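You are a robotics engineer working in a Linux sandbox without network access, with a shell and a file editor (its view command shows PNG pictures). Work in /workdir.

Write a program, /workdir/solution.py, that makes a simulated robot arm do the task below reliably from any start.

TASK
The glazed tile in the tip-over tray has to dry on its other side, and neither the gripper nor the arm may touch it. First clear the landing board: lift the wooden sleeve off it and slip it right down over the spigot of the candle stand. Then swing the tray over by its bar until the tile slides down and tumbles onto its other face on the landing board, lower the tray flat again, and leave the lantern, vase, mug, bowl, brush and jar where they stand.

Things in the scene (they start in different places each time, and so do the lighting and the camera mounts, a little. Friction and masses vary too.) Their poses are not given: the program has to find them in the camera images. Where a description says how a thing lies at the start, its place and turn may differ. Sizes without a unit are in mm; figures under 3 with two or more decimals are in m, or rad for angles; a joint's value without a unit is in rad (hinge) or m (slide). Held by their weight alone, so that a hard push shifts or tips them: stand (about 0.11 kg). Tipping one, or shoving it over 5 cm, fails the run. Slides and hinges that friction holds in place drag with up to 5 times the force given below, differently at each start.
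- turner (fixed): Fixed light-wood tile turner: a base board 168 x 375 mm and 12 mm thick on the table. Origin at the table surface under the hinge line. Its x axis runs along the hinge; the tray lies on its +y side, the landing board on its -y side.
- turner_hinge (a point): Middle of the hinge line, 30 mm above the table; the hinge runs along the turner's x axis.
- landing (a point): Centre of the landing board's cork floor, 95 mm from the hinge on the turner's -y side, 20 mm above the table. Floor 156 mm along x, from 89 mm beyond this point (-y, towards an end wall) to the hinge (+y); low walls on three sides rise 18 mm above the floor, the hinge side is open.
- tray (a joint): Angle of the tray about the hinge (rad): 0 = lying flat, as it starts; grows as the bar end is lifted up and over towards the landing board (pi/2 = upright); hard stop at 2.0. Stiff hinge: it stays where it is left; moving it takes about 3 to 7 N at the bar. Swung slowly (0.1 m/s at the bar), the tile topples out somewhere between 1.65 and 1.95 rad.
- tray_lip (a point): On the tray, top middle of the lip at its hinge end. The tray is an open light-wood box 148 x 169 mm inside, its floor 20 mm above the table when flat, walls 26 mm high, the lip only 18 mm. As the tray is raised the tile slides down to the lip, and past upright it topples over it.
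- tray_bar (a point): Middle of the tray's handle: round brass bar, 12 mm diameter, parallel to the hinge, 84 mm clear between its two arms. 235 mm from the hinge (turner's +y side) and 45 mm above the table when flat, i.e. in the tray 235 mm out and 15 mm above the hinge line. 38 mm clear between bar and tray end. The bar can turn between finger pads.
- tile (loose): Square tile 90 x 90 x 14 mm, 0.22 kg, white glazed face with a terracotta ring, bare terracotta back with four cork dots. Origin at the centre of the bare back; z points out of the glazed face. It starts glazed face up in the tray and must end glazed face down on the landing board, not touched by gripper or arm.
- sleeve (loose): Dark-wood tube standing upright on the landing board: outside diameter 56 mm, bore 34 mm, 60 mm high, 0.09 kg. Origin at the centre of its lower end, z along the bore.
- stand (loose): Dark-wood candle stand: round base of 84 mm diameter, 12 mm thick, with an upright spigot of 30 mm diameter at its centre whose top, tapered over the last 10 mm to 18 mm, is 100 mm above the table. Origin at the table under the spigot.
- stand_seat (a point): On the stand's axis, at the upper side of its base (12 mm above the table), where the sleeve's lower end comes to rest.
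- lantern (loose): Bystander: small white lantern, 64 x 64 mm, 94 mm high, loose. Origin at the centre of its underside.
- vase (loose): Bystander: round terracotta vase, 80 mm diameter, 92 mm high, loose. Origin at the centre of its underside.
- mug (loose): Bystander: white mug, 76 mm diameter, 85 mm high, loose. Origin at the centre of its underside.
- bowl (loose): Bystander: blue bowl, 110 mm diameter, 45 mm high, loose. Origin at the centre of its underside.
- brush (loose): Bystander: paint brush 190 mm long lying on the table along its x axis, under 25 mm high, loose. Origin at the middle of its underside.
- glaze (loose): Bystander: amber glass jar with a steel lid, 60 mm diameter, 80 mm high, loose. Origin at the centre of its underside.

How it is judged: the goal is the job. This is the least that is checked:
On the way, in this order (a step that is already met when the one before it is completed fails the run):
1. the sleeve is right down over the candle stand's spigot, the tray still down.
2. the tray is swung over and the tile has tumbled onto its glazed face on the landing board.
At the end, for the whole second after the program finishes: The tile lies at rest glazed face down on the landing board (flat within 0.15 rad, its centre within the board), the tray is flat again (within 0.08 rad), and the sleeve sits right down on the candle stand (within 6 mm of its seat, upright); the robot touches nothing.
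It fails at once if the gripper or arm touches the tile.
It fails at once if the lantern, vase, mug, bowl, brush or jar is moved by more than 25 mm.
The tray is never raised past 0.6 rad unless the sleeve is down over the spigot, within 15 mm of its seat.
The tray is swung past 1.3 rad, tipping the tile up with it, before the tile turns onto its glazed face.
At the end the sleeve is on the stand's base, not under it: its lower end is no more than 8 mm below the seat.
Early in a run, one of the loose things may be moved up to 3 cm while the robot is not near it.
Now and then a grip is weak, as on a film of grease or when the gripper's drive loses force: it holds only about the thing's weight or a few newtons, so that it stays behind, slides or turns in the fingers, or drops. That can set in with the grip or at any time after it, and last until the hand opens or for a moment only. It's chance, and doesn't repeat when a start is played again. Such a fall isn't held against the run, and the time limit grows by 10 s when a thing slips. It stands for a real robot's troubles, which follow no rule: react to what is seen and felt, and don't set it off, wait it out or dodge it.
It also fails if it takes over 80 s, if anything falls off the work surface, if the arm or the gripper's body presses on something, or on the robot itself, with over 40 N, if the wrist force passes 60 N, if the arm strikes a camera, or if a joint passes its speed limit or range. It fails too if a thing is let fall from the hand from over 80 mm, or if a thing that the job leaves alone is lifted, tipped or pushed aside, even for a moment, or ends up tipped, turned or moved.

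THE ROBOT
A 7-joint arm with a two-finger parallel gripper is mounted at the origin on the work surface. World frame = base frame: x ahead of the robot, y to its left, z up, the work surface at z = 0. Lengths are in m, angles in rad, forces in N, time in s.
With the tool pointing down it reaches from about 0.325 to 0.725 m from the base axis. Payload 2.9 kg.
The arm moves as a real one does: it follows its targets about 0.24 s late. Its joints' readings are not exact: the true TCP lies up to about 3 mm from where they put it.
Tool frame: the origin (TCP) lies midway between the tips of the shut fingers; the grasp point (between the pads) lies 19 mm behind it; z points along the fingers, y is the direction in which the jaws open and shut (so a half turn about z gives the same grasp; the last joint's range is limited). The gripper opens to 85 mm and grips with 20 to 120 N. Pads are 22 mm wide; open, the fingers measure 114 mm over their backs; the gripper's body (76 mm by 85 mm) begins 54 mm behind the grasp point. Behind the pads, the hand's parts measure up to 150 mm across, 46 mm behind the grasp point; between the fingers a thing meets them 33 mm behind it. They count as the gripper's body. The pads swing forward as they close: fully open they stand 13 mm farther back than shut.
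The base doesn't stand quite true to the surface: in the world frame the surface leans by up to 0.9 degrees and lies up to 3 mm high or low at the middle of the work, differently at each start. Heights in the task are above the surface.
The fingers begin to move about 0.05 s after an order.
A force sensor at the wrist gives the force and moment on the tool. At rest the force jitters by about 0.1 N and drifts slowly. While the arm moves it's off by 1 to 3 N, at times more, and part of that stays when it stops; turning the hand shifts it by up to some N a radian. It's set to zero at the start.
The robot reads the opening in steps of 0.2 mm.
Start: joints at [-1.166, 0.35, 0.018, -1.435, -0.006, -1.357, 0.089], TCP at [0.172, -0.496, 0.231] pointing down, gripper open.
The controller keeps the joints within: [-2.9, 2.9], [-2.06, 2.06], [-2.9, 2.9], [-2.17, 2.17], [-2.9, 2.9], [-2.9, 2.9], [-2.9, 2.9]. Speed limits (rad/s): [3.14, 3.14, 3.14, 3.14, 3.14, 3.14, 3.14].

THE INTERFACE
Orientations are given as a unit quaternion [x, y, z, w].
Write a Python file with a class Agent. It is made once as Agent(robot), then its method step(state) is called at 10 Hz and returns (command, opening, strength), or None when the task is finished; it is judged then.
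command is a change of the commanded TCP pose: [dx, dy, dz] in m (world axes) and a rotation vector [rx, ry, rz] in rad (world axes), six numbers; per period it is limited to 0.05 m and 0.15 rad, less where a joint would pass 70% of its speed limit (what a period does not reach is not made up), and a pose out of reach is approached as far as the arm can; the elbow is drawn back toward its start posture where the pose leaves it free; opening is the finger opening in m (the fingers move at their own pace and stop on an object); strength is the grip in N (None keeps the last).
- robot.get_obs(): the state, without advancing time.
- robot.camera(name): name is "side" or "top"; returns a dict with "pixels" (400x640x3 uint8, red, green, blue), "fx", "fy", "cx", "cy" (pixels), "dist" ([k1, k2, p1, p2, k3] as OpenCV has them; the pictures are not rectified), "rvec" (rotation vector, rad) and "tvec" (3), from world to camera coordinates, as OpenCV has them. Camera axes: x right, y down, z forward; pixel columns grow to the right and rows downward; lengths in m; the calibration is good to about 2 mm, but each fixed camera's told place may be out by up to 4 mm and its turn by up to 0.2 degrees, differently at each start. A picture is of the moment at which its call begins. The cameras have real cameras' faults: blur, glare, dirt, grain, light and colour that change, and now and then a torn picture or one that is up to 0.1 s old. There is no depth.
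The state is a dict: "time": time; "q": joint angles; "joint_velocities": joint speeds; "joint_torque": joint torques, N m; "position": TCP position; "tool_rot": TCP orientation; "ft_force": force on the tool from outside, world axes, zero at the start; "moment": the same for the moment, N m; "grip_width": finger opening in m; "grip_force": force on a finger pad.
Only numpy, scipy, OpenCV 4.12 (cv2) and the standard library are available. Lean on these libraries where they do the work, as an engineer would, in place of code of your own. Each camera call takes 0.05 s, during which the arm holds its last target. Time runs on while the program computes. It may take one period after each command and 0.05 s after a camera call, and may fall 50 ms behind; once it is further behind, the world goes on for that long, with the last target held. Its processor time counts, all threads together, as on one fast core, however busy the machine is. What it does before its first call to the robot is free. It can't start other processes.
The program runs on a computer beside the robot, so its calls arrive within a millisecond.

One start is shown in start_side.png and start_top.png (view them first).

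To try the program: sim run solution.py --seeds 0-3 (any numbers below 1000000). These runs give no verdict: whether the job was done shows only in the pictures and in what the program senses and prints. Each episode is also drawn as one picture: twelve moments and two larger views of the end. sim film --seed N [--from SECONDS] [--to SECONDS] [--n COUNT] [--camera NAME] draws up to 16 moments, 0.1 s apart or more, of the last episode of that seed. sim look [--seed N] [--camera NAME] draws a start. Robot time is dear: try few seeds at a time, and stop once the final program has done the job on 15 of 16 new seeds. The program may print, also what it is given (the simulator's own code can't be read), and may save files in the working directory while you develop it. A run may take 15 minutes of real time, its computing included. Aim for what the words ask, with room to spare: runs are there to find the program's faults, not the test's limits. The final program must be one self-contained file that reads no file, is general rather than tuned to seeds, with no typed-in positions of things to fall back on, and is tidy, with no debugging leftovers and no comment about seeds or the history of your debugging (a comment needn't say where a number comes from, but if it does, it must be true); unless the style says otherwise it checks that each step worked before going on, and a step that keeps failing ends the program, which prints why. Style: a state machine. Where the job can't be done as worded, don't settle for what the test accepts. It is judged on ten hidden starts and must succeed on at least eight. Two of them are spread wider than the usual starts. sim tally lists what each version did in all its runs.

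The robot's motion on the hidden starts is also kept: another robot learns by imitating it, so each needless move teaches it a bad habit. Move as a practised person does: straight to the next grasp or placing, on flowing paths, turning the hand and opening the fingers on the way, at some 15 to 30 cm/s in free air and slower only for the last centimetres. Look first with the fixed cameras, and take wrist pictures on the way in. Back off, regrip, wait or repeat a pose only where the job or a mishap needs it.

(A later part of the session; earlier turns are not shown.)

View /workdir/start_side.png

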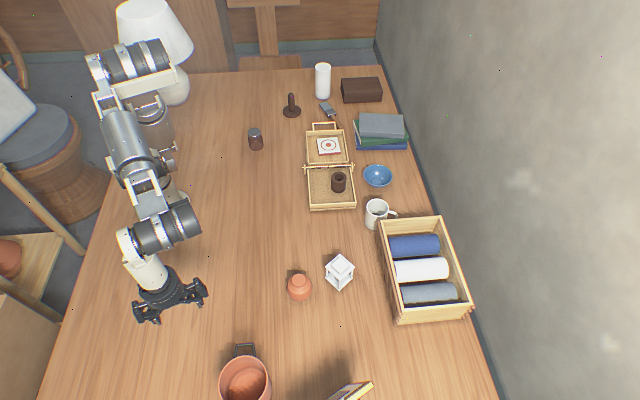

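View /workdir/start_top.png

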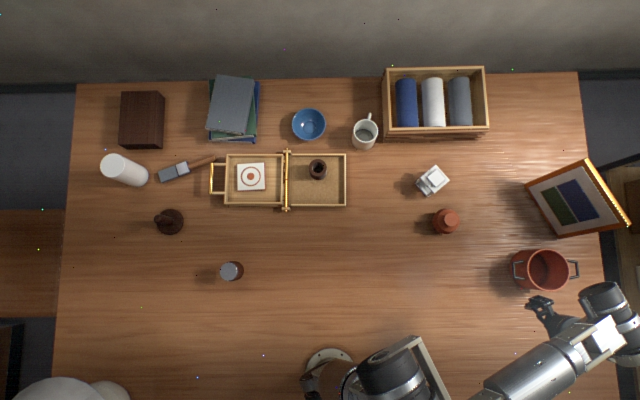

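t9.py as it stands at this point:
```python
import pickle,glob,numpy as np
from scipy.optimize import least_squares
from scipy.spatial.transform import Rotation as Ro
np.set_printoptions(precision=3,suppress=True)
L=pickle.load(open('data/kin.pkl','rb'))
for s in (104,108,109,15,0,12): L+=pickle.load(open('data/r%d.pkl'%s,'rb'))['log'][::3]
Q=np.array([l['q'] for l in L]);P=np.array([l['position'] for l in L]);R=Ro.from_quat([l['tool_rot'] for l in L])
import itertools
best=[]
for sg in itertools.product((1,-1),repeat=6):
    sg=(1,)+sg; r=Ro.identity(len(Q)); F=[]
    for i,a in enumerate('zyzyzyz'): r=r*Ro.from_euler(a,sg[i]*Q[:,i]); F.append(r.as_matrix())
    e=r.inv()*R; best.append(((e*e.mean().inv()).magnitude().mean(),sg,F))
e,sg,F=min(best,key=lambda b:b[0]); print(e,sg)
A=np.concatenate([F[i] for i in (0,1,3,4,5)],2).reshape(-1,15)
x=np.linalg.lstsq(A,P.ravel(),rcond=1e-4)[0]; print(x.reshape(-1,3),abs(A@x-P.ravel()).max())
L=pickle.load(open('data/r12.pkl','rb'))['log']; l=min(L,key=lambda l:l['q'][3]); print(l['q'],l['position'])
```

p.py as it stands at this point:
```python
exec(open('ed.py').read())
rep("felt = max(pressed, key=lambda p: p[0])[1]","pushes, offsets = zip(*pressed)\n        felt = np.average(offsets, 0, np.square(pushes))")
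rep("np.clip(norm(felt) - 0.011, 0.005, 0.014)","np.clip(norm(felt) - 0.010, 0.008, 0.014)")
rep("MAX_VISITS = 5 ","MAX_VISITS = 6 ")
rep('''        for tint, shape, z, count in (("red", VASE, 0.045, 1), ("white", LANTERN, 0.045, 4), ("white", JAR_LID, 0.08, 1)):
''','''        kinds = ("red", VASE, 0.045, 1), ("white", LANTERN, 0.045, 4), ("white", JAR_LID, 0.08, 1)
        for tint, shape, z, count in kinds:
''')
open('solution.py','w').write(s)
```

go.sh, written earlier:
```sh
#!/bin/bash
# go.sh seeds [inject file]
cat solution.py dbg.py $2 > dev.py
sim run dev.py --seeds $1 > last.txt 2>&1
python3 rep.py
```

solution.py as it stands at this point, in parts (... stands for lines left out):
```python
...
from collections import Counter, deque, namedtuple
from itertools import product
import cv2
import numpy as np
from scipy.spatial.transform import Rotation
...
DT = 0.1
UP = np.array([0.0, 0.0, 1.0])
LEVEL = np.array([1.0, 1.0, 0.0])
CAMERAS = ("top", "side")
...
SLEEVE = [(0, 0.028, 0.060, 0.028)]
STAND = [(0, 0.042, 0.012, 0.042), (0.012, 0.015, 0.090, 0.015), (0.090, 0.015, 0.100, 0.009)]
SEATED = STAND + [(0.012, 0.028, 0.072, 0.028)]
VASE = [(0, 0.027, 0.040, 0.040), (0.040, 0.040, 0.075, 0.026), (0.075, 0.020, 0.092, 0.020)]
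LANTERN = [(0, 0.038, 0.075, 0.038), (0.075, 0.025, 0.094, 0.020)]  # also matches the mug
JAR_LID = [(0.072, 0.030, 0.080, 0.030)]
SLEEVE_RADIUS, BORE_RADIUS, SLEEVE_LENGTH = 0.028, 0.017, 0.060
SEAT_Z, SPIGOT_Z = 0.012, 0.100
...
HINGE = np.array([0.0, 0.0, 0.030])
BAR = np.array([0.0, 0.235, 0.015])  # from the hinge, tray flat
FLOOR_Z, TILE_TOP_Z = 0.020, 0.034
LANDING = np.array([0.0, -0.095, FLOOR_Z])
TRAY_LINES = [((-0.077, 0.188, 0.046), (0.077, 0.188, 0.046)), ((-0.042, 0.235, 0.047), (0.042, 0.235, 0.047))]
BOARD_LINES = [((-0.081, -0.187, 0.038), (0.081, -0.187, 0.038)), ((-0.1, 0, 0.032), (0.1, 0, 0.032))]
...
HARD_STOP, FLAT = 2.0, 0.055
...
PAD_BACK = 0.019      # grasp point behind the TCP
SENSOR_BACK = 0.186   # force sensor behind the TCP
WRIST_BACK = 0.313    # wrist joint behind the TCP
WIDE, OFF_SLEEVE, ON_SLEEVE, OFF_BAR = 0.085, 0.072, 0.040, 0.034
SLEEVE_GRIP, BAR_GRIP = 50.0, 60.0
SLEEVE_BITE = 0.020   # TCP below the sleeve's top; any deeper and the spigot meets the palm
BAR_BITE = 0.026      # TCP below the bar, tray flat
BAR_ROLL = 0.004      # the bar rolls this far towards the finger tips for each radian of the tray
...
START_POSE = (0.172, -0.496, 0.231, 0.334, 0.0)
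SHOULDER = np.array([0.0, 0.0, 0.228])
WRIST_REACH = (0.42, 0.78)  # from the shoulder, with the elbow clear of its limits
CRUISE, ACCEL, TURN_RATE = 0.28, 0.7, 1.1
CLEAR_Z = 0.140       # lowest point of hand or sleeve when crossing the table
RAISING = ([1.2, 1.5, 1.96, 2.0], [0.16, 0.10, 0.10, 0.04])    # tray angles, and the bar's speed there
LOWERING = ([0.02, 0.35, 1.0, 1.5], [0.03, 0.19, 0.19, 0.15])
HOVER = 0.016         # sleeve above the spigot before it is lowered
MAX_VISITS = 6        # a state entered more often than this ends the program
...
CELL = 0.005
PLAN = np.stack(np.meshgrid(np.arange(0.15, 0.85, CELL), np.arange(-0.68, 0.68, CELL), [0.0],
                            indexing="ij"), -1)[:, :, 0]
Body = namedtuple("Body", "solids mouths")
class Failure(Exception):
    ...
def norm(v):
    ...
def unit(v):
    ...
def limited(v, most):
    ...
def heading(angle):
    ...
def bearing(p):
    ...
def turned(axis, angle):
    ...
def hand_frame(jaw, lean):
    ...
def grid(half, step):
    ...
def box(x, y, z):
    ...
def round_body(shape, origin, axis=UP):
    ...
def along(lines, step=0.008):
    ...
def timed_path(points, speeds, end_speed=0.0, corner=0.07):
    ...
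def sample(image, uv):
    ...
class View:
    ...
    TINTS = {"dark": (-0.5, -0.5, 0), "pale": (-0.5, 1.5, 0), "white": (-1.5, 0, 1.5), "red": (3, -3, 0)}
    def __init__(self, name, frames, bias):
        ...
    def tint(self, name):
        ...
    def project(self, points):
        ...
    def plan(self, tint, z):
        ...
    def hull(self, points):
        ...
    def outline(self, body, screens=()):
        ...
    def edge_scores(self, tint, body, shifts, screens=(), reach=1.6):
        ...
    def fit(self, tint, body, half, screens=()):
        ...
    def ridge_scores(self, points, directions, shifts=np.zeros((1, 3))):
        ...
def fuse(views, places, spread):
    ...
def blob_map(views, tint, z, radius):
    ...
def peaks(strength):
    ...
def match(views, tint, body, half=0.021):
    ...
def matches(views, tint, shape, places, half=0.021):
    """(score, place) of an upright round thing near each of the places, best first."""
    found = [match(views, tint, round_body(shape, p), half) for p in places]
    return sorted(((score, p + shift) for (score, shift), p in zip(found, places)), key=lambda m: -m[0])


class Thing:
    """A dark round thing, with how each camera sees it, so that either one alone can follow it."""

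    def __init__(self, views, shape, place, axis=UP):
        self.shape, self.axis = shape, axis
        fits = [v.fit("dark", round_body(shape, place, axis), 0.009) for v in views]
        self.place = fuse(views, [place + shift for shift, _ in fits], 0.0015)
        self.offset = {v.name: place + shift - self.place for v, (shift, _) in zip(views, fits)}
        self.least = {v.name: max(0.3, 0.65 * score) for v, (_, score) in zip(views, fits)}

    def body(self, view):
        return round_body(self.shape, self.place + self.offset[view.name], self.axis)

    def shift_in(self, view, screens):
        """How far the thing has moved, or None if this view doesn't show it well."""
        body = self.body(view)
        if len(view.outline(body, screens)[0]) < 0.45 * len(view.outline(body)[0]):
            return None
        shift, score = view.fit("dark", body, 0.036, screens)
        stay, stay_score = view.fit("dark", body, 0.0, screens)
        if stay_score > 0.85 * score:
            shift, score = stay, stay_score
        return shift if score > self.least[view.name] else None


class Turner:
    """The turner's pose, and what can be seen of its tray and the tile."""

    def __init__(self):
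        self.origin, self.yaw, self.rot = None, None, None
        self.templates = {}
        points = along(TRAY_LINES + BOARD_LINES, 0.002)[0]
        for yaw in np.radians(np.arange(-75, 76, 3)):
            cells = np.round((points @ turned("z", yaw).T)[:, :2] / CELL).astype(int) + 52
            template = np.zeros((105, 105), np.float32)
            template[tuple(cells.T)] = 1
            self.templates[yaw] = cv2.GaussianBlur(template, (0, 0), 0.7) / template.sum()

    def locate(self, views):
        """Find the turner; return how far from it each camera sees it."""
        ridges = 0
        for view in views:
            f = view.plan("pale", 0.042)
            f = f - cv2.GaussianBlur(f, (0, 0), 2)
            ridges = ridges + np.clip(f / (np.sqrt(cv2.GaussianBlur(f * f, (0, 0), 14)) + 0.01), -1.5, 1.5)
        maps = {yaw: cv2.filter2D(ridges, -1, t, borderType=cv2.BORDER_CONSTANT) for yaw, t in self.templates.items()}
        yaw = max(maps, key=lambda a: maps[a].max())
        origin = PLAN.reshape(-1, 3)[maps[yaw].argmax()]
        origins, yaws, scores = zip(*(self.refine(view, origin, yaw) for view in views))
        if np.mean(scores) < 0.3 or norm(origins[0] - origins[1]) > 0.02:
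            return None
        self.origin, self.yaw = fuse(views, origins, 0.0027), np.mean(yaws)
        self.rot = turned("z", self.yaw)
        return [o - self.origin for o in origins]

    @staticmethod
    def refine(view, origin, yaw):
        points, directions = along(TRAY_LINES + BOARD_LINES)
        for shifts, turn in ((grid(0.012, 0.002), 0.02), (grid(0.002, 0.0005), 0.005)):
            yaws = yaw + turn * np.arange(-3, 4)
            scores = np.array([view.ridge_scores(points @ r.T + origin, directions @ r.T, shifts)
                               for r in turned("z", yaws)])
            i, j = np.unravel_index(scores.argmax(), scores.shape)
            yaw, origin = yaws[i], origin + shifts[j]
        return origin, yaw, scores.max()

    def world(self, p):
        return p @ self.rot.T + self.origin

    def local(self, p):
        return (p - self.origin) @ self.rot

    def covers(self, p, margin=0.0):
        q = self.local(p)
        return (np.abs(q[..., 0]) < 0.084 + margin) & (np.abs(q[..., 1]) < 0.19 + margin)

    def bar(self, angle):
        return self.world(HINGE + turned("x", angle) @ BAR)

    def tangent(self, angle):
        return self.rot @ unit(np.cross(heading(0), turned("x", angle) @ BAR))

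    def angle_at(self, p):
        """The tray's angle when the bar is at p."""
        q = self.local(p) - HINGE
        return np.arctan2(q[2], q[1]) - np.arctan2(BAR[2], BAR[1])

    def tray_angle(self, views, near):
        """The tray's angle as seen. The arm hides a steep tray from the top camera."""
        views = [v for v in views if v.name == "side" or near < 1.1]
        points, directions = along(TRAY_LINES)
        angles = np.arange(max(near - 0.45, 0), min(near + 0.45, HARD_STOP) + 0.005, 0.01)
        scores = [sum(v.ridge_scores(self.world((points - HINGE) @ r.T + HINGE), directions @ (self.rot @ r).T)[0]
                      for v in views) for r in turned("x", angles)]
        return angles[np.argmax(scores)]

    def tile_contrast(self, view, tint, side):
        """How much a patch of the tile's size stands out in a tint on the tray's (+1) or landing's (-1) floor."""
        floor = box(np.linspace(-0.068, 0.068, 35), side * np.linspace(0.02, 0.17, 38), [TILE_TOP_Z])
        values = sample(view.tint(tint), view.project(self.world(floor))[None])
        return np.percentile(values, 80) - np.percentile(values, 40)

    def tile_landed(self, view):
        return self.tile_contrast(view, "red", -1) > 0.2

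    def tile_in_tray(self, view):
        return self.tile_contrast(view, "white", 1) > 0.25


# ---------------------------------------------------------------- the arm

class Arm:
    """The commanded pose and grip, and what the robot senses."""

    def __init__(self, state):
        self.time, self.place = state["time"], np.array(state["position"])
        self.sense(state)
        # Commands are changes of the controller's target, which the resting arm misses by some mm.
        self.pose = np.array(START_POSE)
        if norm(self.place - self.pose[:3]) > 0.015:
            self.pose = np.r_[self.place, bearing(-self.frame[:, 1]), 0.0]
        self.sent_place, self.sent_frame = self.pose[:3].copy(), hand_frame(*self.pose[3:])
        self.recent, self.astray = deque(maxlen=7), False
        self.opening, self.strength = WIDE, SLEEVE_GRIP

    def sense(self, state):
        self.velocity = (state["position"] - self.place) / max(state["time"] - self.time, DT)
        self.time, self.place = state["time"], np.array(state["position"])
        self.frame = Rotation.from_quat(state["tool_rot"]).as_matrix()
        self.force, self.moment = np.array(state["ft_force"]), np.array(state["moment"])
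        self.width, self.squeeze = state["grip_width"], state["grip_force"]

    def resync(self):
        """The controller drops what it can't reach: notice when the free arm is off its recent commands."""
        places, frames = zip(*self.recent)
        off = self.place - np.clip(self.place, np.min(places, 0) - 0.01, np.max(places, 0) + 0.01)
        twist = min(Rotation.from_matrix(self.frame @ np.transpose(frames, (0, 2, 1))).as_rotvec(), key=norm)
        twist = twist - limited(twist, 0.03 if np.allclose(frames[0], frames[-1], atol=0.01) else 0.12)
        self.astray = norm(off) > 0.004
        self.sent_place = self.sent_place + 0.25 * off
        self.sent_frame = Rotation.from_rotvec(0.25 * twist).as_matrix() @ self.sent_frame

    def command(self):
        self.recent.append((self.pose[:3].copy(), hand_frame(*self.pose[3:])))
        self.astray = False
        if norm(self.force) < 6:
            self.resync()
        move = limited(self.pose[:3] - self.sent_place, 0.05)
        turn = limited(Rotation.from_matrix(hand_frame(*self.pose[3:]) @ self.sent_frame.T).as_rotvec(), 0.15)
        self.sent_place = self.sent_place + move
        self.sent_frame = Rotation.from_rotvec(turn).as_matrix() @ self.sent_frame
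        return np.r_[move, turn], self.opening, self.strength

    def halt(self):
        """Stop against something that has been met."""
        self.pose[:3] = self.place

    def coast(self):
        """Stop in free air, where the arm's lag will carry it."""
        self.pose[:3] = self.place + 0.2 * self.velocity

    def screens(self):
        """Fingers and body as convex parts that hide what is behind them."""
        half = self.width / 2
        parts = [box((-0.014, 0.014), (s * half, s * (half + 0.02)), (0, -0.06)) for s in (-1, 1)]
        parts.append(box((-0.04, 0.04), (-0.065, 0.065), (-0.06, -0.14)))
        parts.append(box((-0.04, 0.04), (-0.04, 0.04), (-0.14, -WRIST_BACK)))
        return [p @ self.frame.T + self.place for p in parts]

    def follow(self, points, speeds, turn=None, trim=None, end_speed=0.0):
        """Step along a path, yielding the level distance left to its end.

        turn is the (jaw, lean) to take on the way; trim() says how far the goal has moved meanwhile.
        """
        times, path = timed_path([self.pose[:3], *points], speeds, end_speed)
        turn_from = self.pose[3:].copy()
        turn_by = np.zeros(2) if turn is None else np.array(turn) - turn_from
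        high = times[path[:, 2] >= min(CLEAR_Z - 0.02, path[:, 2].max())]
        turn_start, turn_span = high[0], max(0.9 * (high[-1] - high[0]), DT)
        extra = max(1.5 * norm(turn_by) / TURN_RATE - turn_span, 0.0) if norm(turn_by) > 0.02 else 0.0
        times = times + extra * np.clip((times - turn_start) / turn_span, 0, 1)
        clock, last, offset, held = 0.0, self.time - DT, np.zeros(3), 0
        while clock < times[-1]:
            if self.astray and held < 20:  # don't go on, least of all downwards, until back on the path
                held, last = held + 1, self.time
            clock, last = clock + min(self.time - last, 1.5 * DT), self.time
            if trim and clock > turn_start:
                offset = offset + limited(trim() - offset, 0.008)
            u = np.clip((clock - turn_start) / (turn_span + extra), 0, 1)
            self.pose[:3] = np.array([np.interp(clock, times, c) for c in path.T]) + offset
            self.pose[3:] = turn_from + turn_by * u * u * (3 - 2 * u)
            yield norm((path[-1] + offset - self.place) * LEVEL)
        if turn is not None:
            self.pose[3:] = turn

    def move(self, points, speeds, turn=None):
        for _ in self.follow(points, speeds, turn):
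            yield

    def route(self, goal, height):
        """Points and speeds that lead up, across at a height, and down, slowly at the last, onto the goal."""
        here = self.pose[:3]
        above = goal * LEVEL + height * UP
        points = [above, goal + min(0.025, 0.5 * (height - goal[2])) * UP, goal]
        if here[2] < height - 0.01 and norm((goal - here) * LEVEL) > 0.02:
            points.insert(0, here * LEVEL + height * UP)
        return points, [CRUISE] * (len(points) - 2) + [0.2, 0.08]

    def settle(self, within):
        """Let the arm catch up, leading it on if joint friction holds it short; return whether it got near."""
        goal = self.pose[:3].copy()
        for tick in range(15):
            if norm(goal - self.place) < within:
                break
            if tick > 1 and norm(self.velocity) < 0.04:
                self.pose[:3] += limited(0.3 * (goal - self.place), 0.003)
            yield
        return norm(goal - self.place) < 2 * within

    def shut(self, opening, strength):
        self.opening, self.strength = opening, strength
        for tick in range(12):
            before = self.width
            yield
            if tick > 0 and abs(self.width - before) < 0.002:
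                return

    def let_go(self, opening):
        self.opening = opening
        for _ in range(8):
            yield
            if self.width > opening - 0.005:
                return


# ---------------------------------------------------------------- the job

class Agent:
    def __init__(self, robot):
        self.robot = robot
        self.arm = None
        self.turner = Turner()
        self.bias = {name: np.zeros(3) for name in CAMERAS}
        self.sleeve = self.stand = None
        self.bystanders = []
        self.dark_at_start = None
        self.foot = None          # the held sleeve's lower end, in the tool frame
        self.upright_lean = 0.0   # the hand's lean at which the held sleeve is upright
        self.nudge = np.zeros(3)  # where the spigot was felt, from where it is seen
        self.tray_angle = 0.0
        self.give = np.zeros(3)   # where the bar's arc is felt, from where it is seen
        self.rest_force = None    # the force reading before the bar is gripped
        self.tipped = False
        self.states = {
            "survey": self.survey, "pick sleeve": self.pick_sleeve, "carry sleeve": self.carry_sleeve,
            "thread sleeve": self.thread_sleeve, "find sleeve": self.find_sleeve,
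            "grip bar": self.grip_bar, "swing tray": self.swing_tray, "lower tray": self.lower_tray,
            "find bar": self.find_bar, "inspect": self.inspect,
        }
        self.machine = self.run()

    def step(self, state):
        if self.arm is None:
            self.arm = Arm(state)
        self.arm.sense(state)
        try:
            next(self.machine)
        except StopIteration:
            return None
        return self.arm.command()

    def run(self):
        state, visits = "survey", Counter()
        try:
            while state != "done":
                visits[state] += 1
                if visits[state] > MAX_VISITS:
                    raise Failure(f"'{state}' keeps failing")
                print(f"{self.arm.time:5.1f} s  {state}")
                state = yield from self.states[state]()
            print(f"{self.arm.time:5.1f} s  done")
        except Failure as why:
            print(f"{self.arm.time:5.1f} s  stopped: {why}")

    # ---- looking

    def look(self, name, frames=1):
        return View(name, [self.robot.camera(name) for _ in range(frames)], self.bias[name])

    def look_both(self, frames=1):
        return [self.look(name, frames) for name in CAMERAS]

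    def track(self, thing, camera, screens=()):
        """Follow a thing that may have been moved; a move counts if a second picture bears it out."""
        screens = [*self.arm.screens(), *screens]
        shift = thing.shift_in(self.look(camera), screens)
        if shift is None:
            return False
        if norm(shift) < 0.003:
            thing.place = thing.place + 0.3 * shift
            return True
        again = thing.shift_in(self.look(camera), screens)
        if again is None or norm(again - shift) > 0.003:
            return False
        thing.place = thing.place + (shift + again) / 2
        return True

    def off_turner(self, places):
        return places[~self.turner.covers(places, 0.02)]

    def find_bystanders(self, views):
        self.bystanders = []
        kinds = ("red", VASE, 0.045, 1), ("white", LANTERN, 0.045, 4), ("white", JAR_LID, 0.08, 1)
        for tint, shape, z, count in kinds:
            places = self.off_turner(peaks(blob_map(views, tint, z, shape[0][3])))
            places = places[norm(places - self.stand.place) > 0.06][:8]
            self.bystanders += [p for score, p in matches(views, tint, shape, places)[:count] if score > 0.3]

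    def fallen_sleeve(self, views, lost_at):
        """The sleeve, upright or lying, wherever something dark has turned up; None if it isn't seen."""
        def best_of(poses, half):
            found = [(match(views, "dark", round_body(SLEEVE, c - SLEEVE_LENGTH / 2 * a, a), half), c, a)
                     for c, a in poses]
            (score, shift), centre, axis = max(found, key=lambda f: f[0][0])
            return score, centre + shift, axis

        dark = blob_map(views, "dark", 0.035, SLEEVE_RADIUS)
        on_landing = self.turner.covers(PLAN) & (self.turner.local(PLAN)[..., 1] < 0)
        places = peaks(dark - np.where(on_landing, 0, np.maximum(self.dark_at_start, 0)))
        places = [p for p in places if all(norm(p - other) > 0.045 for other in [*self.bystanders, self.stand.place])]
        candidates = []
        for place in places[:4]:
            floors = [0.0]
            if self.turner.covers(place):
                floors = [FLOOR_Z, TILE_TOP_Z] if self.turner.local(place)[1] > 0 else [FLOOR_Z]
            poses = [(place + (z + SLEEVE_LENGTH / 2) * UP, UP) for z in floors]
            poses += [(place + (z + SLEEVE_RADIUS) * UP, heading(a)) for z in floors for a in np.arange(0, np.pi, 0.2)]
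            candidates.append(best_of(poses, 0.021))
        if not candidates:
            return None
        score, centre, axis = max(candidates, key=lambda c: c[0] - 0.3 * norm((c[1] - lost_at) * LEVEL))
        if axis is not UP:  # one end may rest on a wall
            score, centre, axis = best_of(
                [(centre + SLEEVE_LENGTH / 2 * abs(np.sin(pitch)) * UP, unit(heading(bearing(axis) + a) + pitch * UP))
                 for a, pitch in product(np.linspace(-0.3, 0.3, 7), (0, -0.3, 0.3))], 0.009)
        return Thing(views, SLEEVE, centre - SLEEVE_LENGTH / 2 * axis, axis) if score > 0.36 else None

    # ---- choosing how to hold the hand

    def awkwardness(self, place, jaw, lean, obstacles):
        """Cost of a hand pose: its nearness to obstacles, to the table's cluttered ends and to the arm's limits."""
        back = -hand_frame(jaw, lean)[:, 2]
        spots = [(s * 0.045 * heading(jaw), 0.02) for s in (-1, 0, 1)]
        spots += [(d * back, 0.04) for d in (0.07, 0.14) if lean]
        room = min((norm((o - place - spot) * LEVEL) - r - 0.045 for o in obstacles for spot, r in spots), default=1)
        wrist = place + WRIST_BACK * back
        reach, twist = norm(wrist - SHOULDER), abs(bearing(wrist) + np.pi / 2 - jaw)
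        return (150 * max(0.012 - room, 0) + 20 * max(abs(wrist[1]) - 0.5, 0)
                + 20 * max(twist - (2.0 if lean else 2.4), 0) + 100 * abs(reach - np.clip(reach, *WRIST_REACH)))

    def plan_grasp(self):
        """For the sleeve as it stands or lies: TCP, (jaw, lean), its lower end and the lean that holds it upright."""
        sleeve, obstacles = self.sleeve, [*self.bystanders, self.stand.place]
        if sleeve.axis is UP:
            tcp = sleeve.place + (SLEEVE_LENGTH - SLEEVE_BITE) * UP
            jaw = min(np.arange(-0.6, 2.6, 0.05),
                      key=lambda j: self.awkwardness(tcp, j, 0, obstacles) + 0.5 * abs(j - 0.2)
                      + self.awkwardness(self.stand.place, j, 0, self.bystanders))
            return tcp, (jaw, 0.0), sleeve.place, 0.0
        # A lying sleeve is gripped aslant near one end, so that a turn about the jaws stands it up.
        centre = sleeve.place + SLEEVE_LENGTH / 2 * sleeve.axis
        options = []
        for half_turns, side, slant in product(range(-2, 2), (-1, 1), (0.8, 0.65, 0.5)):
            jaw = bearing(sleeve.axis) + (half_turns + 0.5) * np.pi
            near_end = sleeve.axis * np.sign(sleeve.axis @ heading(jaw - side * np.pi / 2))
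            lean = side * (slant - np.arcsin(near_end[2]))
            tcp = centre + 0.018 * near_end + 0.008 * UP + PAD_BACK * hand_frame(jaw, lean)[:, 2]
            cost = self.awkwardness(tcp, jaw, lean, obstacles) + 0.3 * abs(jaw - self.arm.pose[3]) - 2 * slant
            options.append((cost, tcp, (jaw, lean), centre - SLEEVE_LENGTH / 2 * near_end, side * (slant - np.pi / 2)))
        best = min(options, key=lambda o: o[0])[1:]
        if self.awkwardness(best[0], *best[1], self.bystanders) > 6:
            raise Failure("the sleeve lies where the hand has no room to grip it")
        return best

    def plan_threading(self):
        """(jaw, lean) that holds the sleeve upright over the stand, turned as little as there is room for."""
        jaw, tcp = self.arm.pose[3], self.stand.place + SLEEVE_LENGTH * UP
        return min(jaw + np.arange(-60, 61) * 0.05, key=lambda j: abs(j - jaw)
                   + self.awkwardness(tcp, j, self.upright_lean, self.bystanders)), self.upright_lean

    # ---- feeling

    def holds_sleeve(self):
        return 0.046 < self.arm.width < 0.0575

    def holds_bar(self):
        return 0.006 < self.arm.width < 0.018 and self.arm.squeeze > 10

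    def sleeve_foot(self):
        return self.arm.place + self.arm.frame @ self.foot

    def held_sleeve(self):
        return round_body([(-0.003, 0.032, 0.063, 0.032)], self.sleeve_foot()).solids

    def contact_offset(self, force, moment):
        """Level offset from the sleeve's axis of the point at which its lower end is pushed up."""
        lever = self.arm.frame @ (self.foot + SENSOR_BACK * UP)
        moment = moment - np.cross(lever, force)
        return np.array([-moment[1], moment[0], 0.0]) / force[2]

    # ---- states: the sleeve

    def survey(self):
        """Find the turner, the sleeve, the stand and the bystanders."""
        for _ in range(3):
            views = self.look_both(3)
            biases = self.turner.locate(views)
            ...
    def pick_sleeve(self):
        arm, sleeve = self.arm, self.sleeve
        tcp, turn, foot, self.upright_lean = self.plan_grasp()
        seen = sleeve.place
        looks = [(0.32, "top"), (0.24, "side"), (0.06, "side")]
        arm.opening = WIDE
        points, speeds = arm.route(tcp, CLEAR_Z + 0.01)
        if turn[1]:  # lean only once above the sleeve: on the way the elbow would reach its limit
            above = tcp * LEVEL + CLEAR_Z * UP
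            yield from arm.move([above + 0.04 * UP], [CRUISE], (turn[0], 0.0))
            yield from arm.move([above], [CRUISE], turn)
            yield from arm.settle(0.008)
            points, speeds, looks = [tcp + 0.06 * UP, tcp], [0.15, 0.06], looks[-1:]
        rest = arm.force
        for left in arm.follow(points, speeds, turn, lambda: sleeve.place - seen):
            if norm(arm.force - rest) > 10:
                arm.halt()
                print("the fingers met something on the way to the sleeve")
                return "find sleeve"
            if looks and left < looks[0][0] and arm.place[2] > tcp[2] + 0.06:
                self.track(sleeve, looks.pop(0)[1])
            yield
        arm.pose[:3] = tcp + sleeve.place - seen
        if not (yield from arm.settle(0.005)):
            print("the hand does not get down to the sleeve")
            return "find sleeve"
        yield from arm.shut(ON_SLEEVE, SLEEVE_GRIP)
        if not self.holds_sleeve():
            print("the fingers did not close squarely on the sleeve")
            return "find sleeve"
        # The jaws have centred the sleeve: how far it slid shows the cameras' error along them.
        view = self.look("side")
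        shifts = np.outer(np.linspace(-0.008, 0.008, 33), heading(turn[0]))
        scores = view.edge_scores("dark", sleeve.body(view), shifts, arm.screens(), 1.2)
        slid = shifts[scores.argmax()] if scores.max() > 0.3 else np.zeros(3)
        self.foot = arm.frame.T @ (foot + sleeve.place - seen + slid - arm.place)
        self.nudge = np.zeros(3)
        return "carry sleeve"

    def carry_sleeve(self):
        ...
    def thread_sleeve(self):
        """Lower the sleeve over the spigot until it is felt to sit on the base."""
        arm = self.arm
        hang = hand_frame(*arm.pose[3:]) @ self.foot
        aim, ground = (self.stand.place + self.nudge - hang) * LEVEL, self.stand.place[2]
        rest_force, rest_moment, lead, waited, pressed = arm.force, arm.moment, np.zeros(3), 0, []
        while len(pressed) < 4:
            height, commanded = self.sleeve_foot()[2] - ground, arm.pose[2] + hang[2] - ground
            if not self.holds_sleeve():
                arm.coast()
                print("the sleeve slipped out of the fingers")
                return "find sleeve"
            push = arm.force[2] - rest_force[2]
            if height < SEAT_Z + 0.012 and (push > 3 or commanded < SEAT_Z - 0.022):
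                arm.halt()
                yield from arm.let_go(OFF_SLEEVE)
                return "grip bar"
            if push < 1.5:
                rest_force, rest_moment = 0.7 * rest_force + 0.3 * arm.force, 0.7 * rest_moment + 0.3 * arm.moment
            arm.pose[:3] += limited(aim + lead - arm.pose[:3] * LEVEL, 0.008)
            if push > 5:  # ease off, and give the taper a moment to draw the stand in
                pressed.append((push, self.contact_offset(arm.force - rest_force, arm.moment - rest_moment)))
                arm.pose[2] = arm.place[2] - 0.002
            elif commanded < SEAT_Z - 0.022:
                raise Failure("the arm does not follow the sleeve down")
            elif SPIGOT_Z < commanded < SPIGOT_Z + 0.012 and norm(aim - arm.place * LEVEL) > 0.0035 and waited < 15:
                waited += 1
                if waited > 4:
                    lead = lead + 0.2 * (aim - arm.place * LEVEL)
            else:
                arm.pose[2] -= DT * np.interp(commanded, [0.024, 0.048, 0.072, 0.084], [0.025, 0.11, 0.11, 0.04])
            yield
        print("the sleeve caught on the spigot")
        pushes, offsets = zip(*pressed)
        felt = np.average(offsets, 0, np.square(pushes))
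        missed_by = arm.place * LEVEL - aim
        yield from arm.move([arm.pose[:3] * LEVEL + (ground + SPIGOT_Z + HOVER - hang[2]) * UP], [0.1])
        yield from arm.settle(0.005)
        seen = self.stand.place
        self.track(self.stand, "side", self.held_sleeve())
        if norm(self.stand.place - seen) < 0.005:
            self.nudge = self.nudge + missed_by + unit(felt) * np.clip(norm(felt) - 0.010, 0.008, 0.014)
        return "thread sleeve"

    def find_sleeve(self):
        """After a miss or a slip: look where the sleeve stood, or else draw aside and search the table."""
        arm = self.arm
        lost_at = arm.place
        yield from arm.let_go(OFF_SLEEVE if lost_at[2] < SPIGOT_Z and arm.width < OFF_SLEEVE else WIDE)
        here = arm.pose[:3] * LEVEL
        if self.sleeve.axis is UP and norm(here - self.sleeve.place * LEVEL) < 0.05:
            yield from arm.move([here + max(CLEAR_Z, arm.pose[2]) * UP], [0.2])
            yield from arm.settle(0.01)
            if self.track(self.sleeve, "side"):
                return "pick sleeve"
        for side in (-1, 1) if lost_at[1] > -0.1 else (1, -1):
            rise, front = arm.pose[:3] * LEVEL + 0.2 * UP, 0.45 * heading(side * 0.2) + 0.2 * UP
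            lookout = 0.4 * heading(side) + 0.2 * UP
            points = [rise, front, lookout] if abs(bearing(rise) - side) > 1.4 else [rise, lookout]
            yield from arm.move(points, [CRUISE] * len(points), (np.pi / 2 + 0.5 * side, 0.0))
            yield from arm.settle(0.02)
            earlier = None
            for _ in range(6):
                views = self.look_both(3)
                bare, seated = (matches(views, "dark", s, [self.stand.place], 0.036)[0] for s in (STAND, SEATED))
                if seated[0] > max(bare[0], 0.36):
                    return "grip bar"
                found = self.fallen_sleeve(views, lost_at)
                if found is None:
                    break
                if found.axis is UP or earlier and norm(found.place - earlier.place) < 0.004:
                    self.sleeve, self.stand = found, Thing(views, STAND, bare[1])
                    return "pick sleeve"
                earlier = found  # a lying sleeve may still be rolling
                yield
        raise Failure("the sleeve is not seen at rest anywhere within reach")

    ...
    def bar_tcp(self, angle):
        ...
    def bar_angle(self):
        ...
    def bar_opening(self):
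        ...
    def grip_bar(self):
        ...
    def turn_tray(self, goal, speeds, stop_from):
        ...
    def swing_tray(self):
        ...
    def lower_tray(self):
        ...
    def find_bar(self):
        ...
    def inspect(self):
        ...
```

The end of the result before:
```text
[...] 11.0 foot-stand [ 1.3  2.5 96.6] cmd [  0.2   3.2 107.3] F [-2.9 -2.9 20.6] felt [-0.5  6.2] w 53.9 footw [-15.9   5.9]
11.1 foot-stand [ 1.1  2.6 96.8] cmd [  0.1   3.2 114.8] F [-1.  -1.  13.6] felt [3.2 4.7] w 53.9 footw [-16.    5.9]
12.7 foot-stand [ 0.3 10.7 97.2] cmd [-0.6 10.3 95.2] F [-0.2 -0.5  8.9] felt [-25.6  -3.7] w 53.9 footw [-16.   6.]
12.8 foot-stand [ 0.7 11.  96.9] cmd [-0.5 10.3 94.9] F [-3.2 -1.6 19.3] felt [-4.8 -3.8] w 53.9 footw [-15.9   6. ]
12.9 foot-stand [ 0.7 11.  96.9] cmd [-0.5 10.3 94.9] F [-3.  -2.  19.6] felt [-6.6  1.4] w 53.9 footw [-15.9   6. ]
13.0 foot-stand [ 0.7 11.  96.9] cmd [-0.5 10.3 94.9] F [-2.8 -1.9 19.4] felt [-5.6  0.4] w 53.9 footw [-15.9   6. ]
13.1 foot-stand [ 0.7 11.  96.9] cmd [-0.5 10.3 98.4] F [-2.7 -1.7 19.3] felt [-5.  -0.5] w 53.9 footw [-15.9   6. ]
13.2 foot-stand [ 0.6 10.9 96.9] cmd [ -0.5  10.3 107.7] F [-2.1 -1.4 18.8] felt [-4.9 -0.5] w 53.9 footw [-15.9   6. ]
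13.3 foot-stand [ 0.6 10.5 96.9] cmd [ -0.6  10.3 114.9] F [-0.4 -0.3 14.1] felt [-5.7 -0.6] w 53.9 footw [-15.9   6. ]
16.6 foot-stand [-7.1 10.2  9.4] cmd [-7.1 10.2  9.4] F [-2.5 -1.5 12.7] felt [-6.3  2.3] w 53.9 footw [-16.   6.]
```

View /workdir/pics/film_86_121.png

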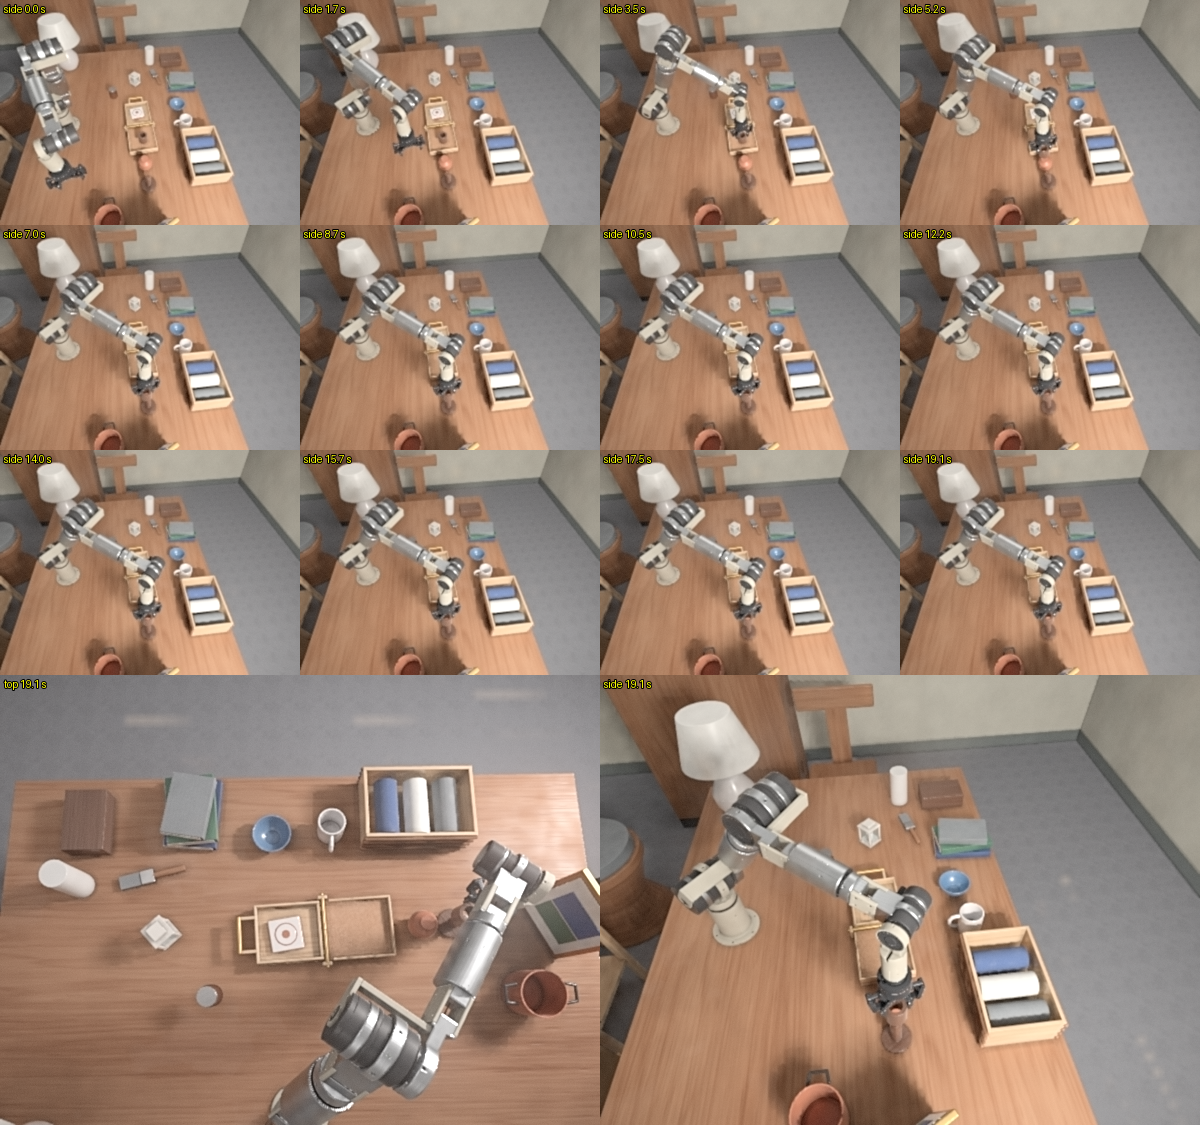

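```bash
cd /workdir && cat > t9.py <<'EOF'
import pickle,sys,numpy as np,cv2
from solution import *
np.set_printoptions(precision=1,suppress=True,linewidth=200)
ims=[]
for seed in sys.argv[1:]:
    d=pickle.load(open('data/r%s.pkl'%seed,'rb')); L={l['time']:l for l in d['log']}
    for t,n,c in d['pics']:
        l=L[t]
        if l['state']!='thread sleeve' : continue
        v=View(n,[c],d['bias'][n]); arm=Arm(l)
        foot=arm.place+arm.frame@l['foot']
        sh0,sc0=v.fit('dark',round_body(STAND,l['stand']),.009,arm.screens()+round_body([(-0.003, 0.032, 0.063, 0.032)], foot).solids)
        body=round_body(SLEEVE,foot+sh0)
        sh,sc=v.fit('dark',body,.018,arm.screens())
        print(seed,'%.1f'%t,n,'stand off',sh0[:2]*1e3,'sleeve',sh[:2]*1e3,'%.2f'%sc,'footw',(arm.frame@l['foot'])[:2]*1e3,len(v.outline(body,arm.screens())[0]))
        u=v.project(foot).astype(int); im=cv2.resize(c['pixels'],None,fx=4,fy=4,interpolation=cv2.INTER_CUBIC)
        for p in v.outline(round_body(SLEEVE,foot+sh0+sh),arm.screens())[0]: cv2.circle(im,tuple(((p+.5)*4).astype(int)),1,(0,255,0),-1)
        im=cv2.copyMakeBorder(im,200,200,200,200,0)
        ims.append(im[u[1]*4+40:u[1]*4+360,u[0]*4+80:u[0]*4+320])
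while len(ims)%6: ims.append(ims[0]*0)
cv2.imwrite('m.png',np.vstack([np.hstack(ims[i:i+6]) for i in range(0,len(ims),6)])[...,::-1])
EOF
python3 t9.py 121 120 119 118 115 0
```

View /workdir/m.png

```text
121 7.8 side stand off [ 0.5 -4.5] sleeve [-19.5  20. ] 0.21 footw [  0.6 -11.9] 49
121 9.8 side stand off [ 0.5 -4. ] sleeve [-13.5  20.5] 0.23 footw [  0.6 -11.9] 49
121 11.8 side stand off [ 1.  -4.5] sleeve [-15.5  20.5] 0.27 footw [  0.5 -11.9] 49
121 13.7 side stand off [ 0.5 -4.5] sleeve [-20.5   8.5] 0.14 footw [  0.6 -11.9] 49
121 15.7 side stand off [ 0.5 -5.5] sleeve [-19.   20.5] 0.23 footw [  0.6 -11.9] 51
120 9.6 side stand off [-0.5 -5.5] sleeve [14. -8.] 0.43 footw [-16.2   5.9] 37
120 11.6 side stand off [-0.5 -5.5] sleeve [14.5 -7. ] 0.41 footw [-16.2   5.9] 37
120 13.8 side stand off [-1. -6.] sleeve [15.  -5.5] 0.44 footw [-16.1   5.9] 39
119 8.1 side stand off [-1.  -0.5] sleeve [-5.   9.5] 0.53 footw [  5.4 -11. ] 48
119 8.1 side stand off [-1.5 -0.5] sleeve [-4.5 12. ] 0.53 footw [  5.4 -11. ] 48
118 9.1 side stand off [-0.5  2. ] sleeve [ 15. -11.] 0.38 footw [-10.1   7.7] 35
115 8.0 side stand off [ 0.5 -1. ] sleeve [-8.   0.5] 0.24 footw [10.6  2.7] 23
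```

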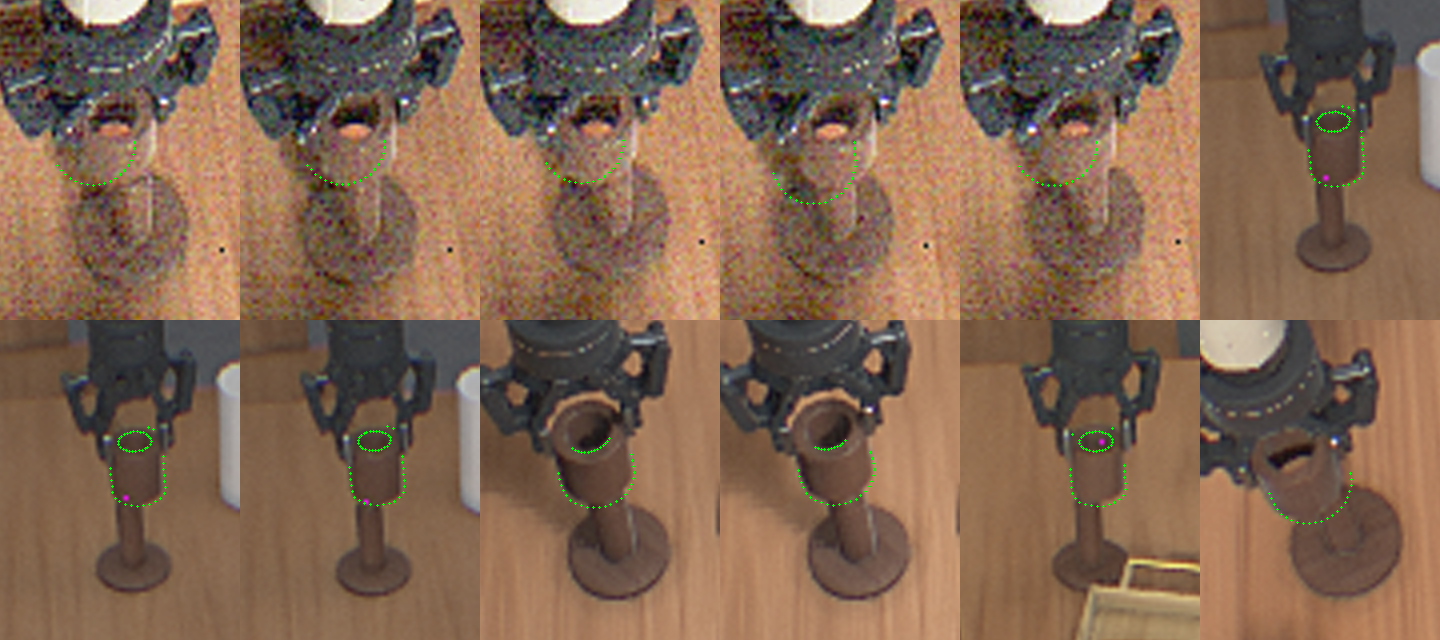

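```bash
cd /workdir && cat > p.py <<'EOF'
exec(open('ed.py').read())
a=s.index('        pushes, offsets = zip(*pressed)'); b=s.index('    def find_sleeve(self):')
s=s[:a]+'''        pushes, offsets = zip(*pressed)
        caught_at = self.sleeve_foot() - self.stand.place - SPIGOT_Z * UP
        yield from arm.move([arm.pose[:3] * LEVEL + (ground + SPIGOT_Z + HOVER - hang[2]) * UP], [0.1])
        yield from arm.settle(0.005)
        seen = self.stand.place
        self.track(self.stand, "side", self.held_sleeve())
        if norm(self.stand.place - seen) < 0.005:
            self.aim_anew(caught_at, np.average(offsets, 0, np.square(pushes)))
        else:
            self.nudge, self.misses = np.zeros(3), []
        return "thread sleeve"

'''+s[b:]
rep('''    # ---- states: the sleeve
''','''    def aim_anew(self, caught_at, felt):
        """After a catch, aim by the look of the held sleeve or else by feel, but not where it has caught before."""
        self.misses.append(caught_at * LEVEL)
        guess = self.misses[-1] + unit(felt) * np.clip(norm(felt) - 0.010, 0.008, 0.014)
        if len(self.misses) == 1:
            body = round_body(SLEEVE, self.sleeve_foot() + self.stand.offset["side"] - caught_at[2] * UP)
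            shift, score = self.look("side").fit("dark", body, 0.018, self.arm.screens())
            if score > 0.35 and norm(shift + self.misses[0]) > 0.005:
                guess = -shift
        spots = grid(0.04, 0.001)
        spots = spots[norm(spots[:, None] - self.misses).min(1) > 0.009]
        self.nudge = spots[norm(spots - guess).argmin()]

    # ---- states: the sleeve
''')
rep('''        self.nudge = np.zeros(3)  # where the spigot was felt, from where it is seen
''','''        self.nudge = np.zeros(3)  # where to aim the sleeve, from where the spigot is seen
        self.misses = []          # where it has caught on the spigot, likewise
''')
rep('''        self.nudge = np.zeros(3)
        return "carry sleeve"''','''        self.nudge, self.misses = np.zeros(3), []
        return "carry sleeve"''')
open('solution.py','w').write(s)
EOF
python3 p.py; ./go.sh 120-122 inj3.py | sed -E 's/\| t[0-9.]+ track [a-z]+ [a-z]+ (None|\[[^]]*\]) //g' | cut -c1-900
```

```text
seed 120: ran (33.71 s, 0.16 s of it while the program computed)
  peaks : {'wrist_N': 21.97, 'joint_speed': 0.42}
    0.0 s  survey | 0.0 s  pick sleeve | 3.8 s  carry sleeve | 7.4 s  thread sleeve | the sleeve caught on the spigot | 9.6 s  thread sleeve | 13.0 s  grip bar | 17.1 s  swing tray | the bar slipped out of the fingers | 19.0 s  find bar | tray seen 1.07 near 0.95 | 19.9 s  grip bar | 21.6 s  swing tray | tile red side 0.57 | 24.0 s  lower tray | the bar slipped out of the fingers | 26.0 s  find bar | tray seen 0.74 near 0.93 | 27.7 s  grip bar | 29.4 s  lower tray | 31.3 s  inspect | tray seen 0.00 near 0.00 | tile red top 0.46 | 32.2 s  done
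    thread: end z 46.8 foot [-9.  13.6 41.3] jaw 0.20 stand [46.7 48. ] Fmax high [ 3.6  3.7 23.3] Fmax [ 3.6  3.7 23.3]
    swing tray give [-0.7  8.7  2. ] [-0.6  8.8  0.5] ang 1.98 Fmax 20    lower tray give [-0.6  8.8  0.5] [-0.5  8.4  0.6] ang -0.00 Fmax 13
seed 121: ran (33.38 s, 0.18 s of it while the program computed)
  peaks : {'wrist_N': 33.43, 'joint_speed': 0.25}
    0.0 s  survey | 0.0 s  pick sleeve | 3.6 s  carry sleeve | 5.7 s  thread sleeve | the sleeve caught on the spigot | 7.8 s  thread sleeve | 10.5 s  grip bar | 14.6 s  swing tray | the bar slipped out of the fingers | 17.9 s  find bar | tray seen 1.76 near 1.72 | 19.3 s  grip bar | 21.0 s  swing tray | tile red side 0.34 | 22.0 s  lower tray | the bar slipped out of the fingers | 24.7 s  find bar | tray seen 0.49 near 0.39 | 28.1 s  grip bar | 29.5 s  lower tray | 31.0 s  inspect | tray seen 0.00 near 0.00 | tile red top 0.48 | 31.9 s  done
    thread: end z 48.9 foot [11.9  0.2 41.4] jaw 0.20 stand [ 49.1 -43.8] Fmax high [ 3.5  8.6 26.1] Fmax [ 3.5  8.6 26.1]
    swing tray give [0.1 5.6 1.9] [ 0.4  1.4 -0.5] ang 1.96 Fmax 18    lower tray give [ 0.4  1.5 -0.7] [0.6 5.7 0.9] ang 0.01 Fmax 20
seed 122: ran (31.17 s, 0.22 s of it while the program computed)
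  peaks : {'wrist_N': 17.72, 'joint_speed': 0.29}
    0.0 s  survey | 0.0 s  pick sleeve | 3.9 s  carry sleeve | 5.9 s  thread sleeve | the sleeve caught on the spigot | 8.0 s  thread sleeve | 10.9 s  grip bar | 14.6 s  swing tray | the bar slipped out of the fingers | 15.8 s  find bar | tray seen 0.56 near 0.49 | 16.6 s  grip bar | 18.0 s  swing tray | tile red side 0.56 | 21.2 s  lower tray | the bar slipped out of the fingers | 23.0 s  find bar | tray seen 0.93 near 1.14 | 24.6 s  grip bar | 26.4 s  lower tray | 28.8 s  inspect | tray seen 0.01 near 0.00 | tile red top 0.53 | 29.7 s  done
    thread: end z 50.1 foot [-12.9  -2.5  41. ] jaw 0.20 stand [ 60.9 -32.6] Fmax high [ 3.1  0.9 16.3] Fmax [ 3.1  1.7 16.3]
    swing tray give [0.7 5.8 1.9] [1.8 7.1 0.5] ang 1.95 Fmax 17    lower tray give [1.8 7.1 0.4] [1.7 4.6 2. ] ang -0.01 Fmax 18
seed 120 drawn, picture: /workdir/pics/film_89_120.png
seed 121 drawn, picture: /workdir/pics/film_89_121.png
seed 122 drawn, picture: /workdir/pics/film_89_122.png
```

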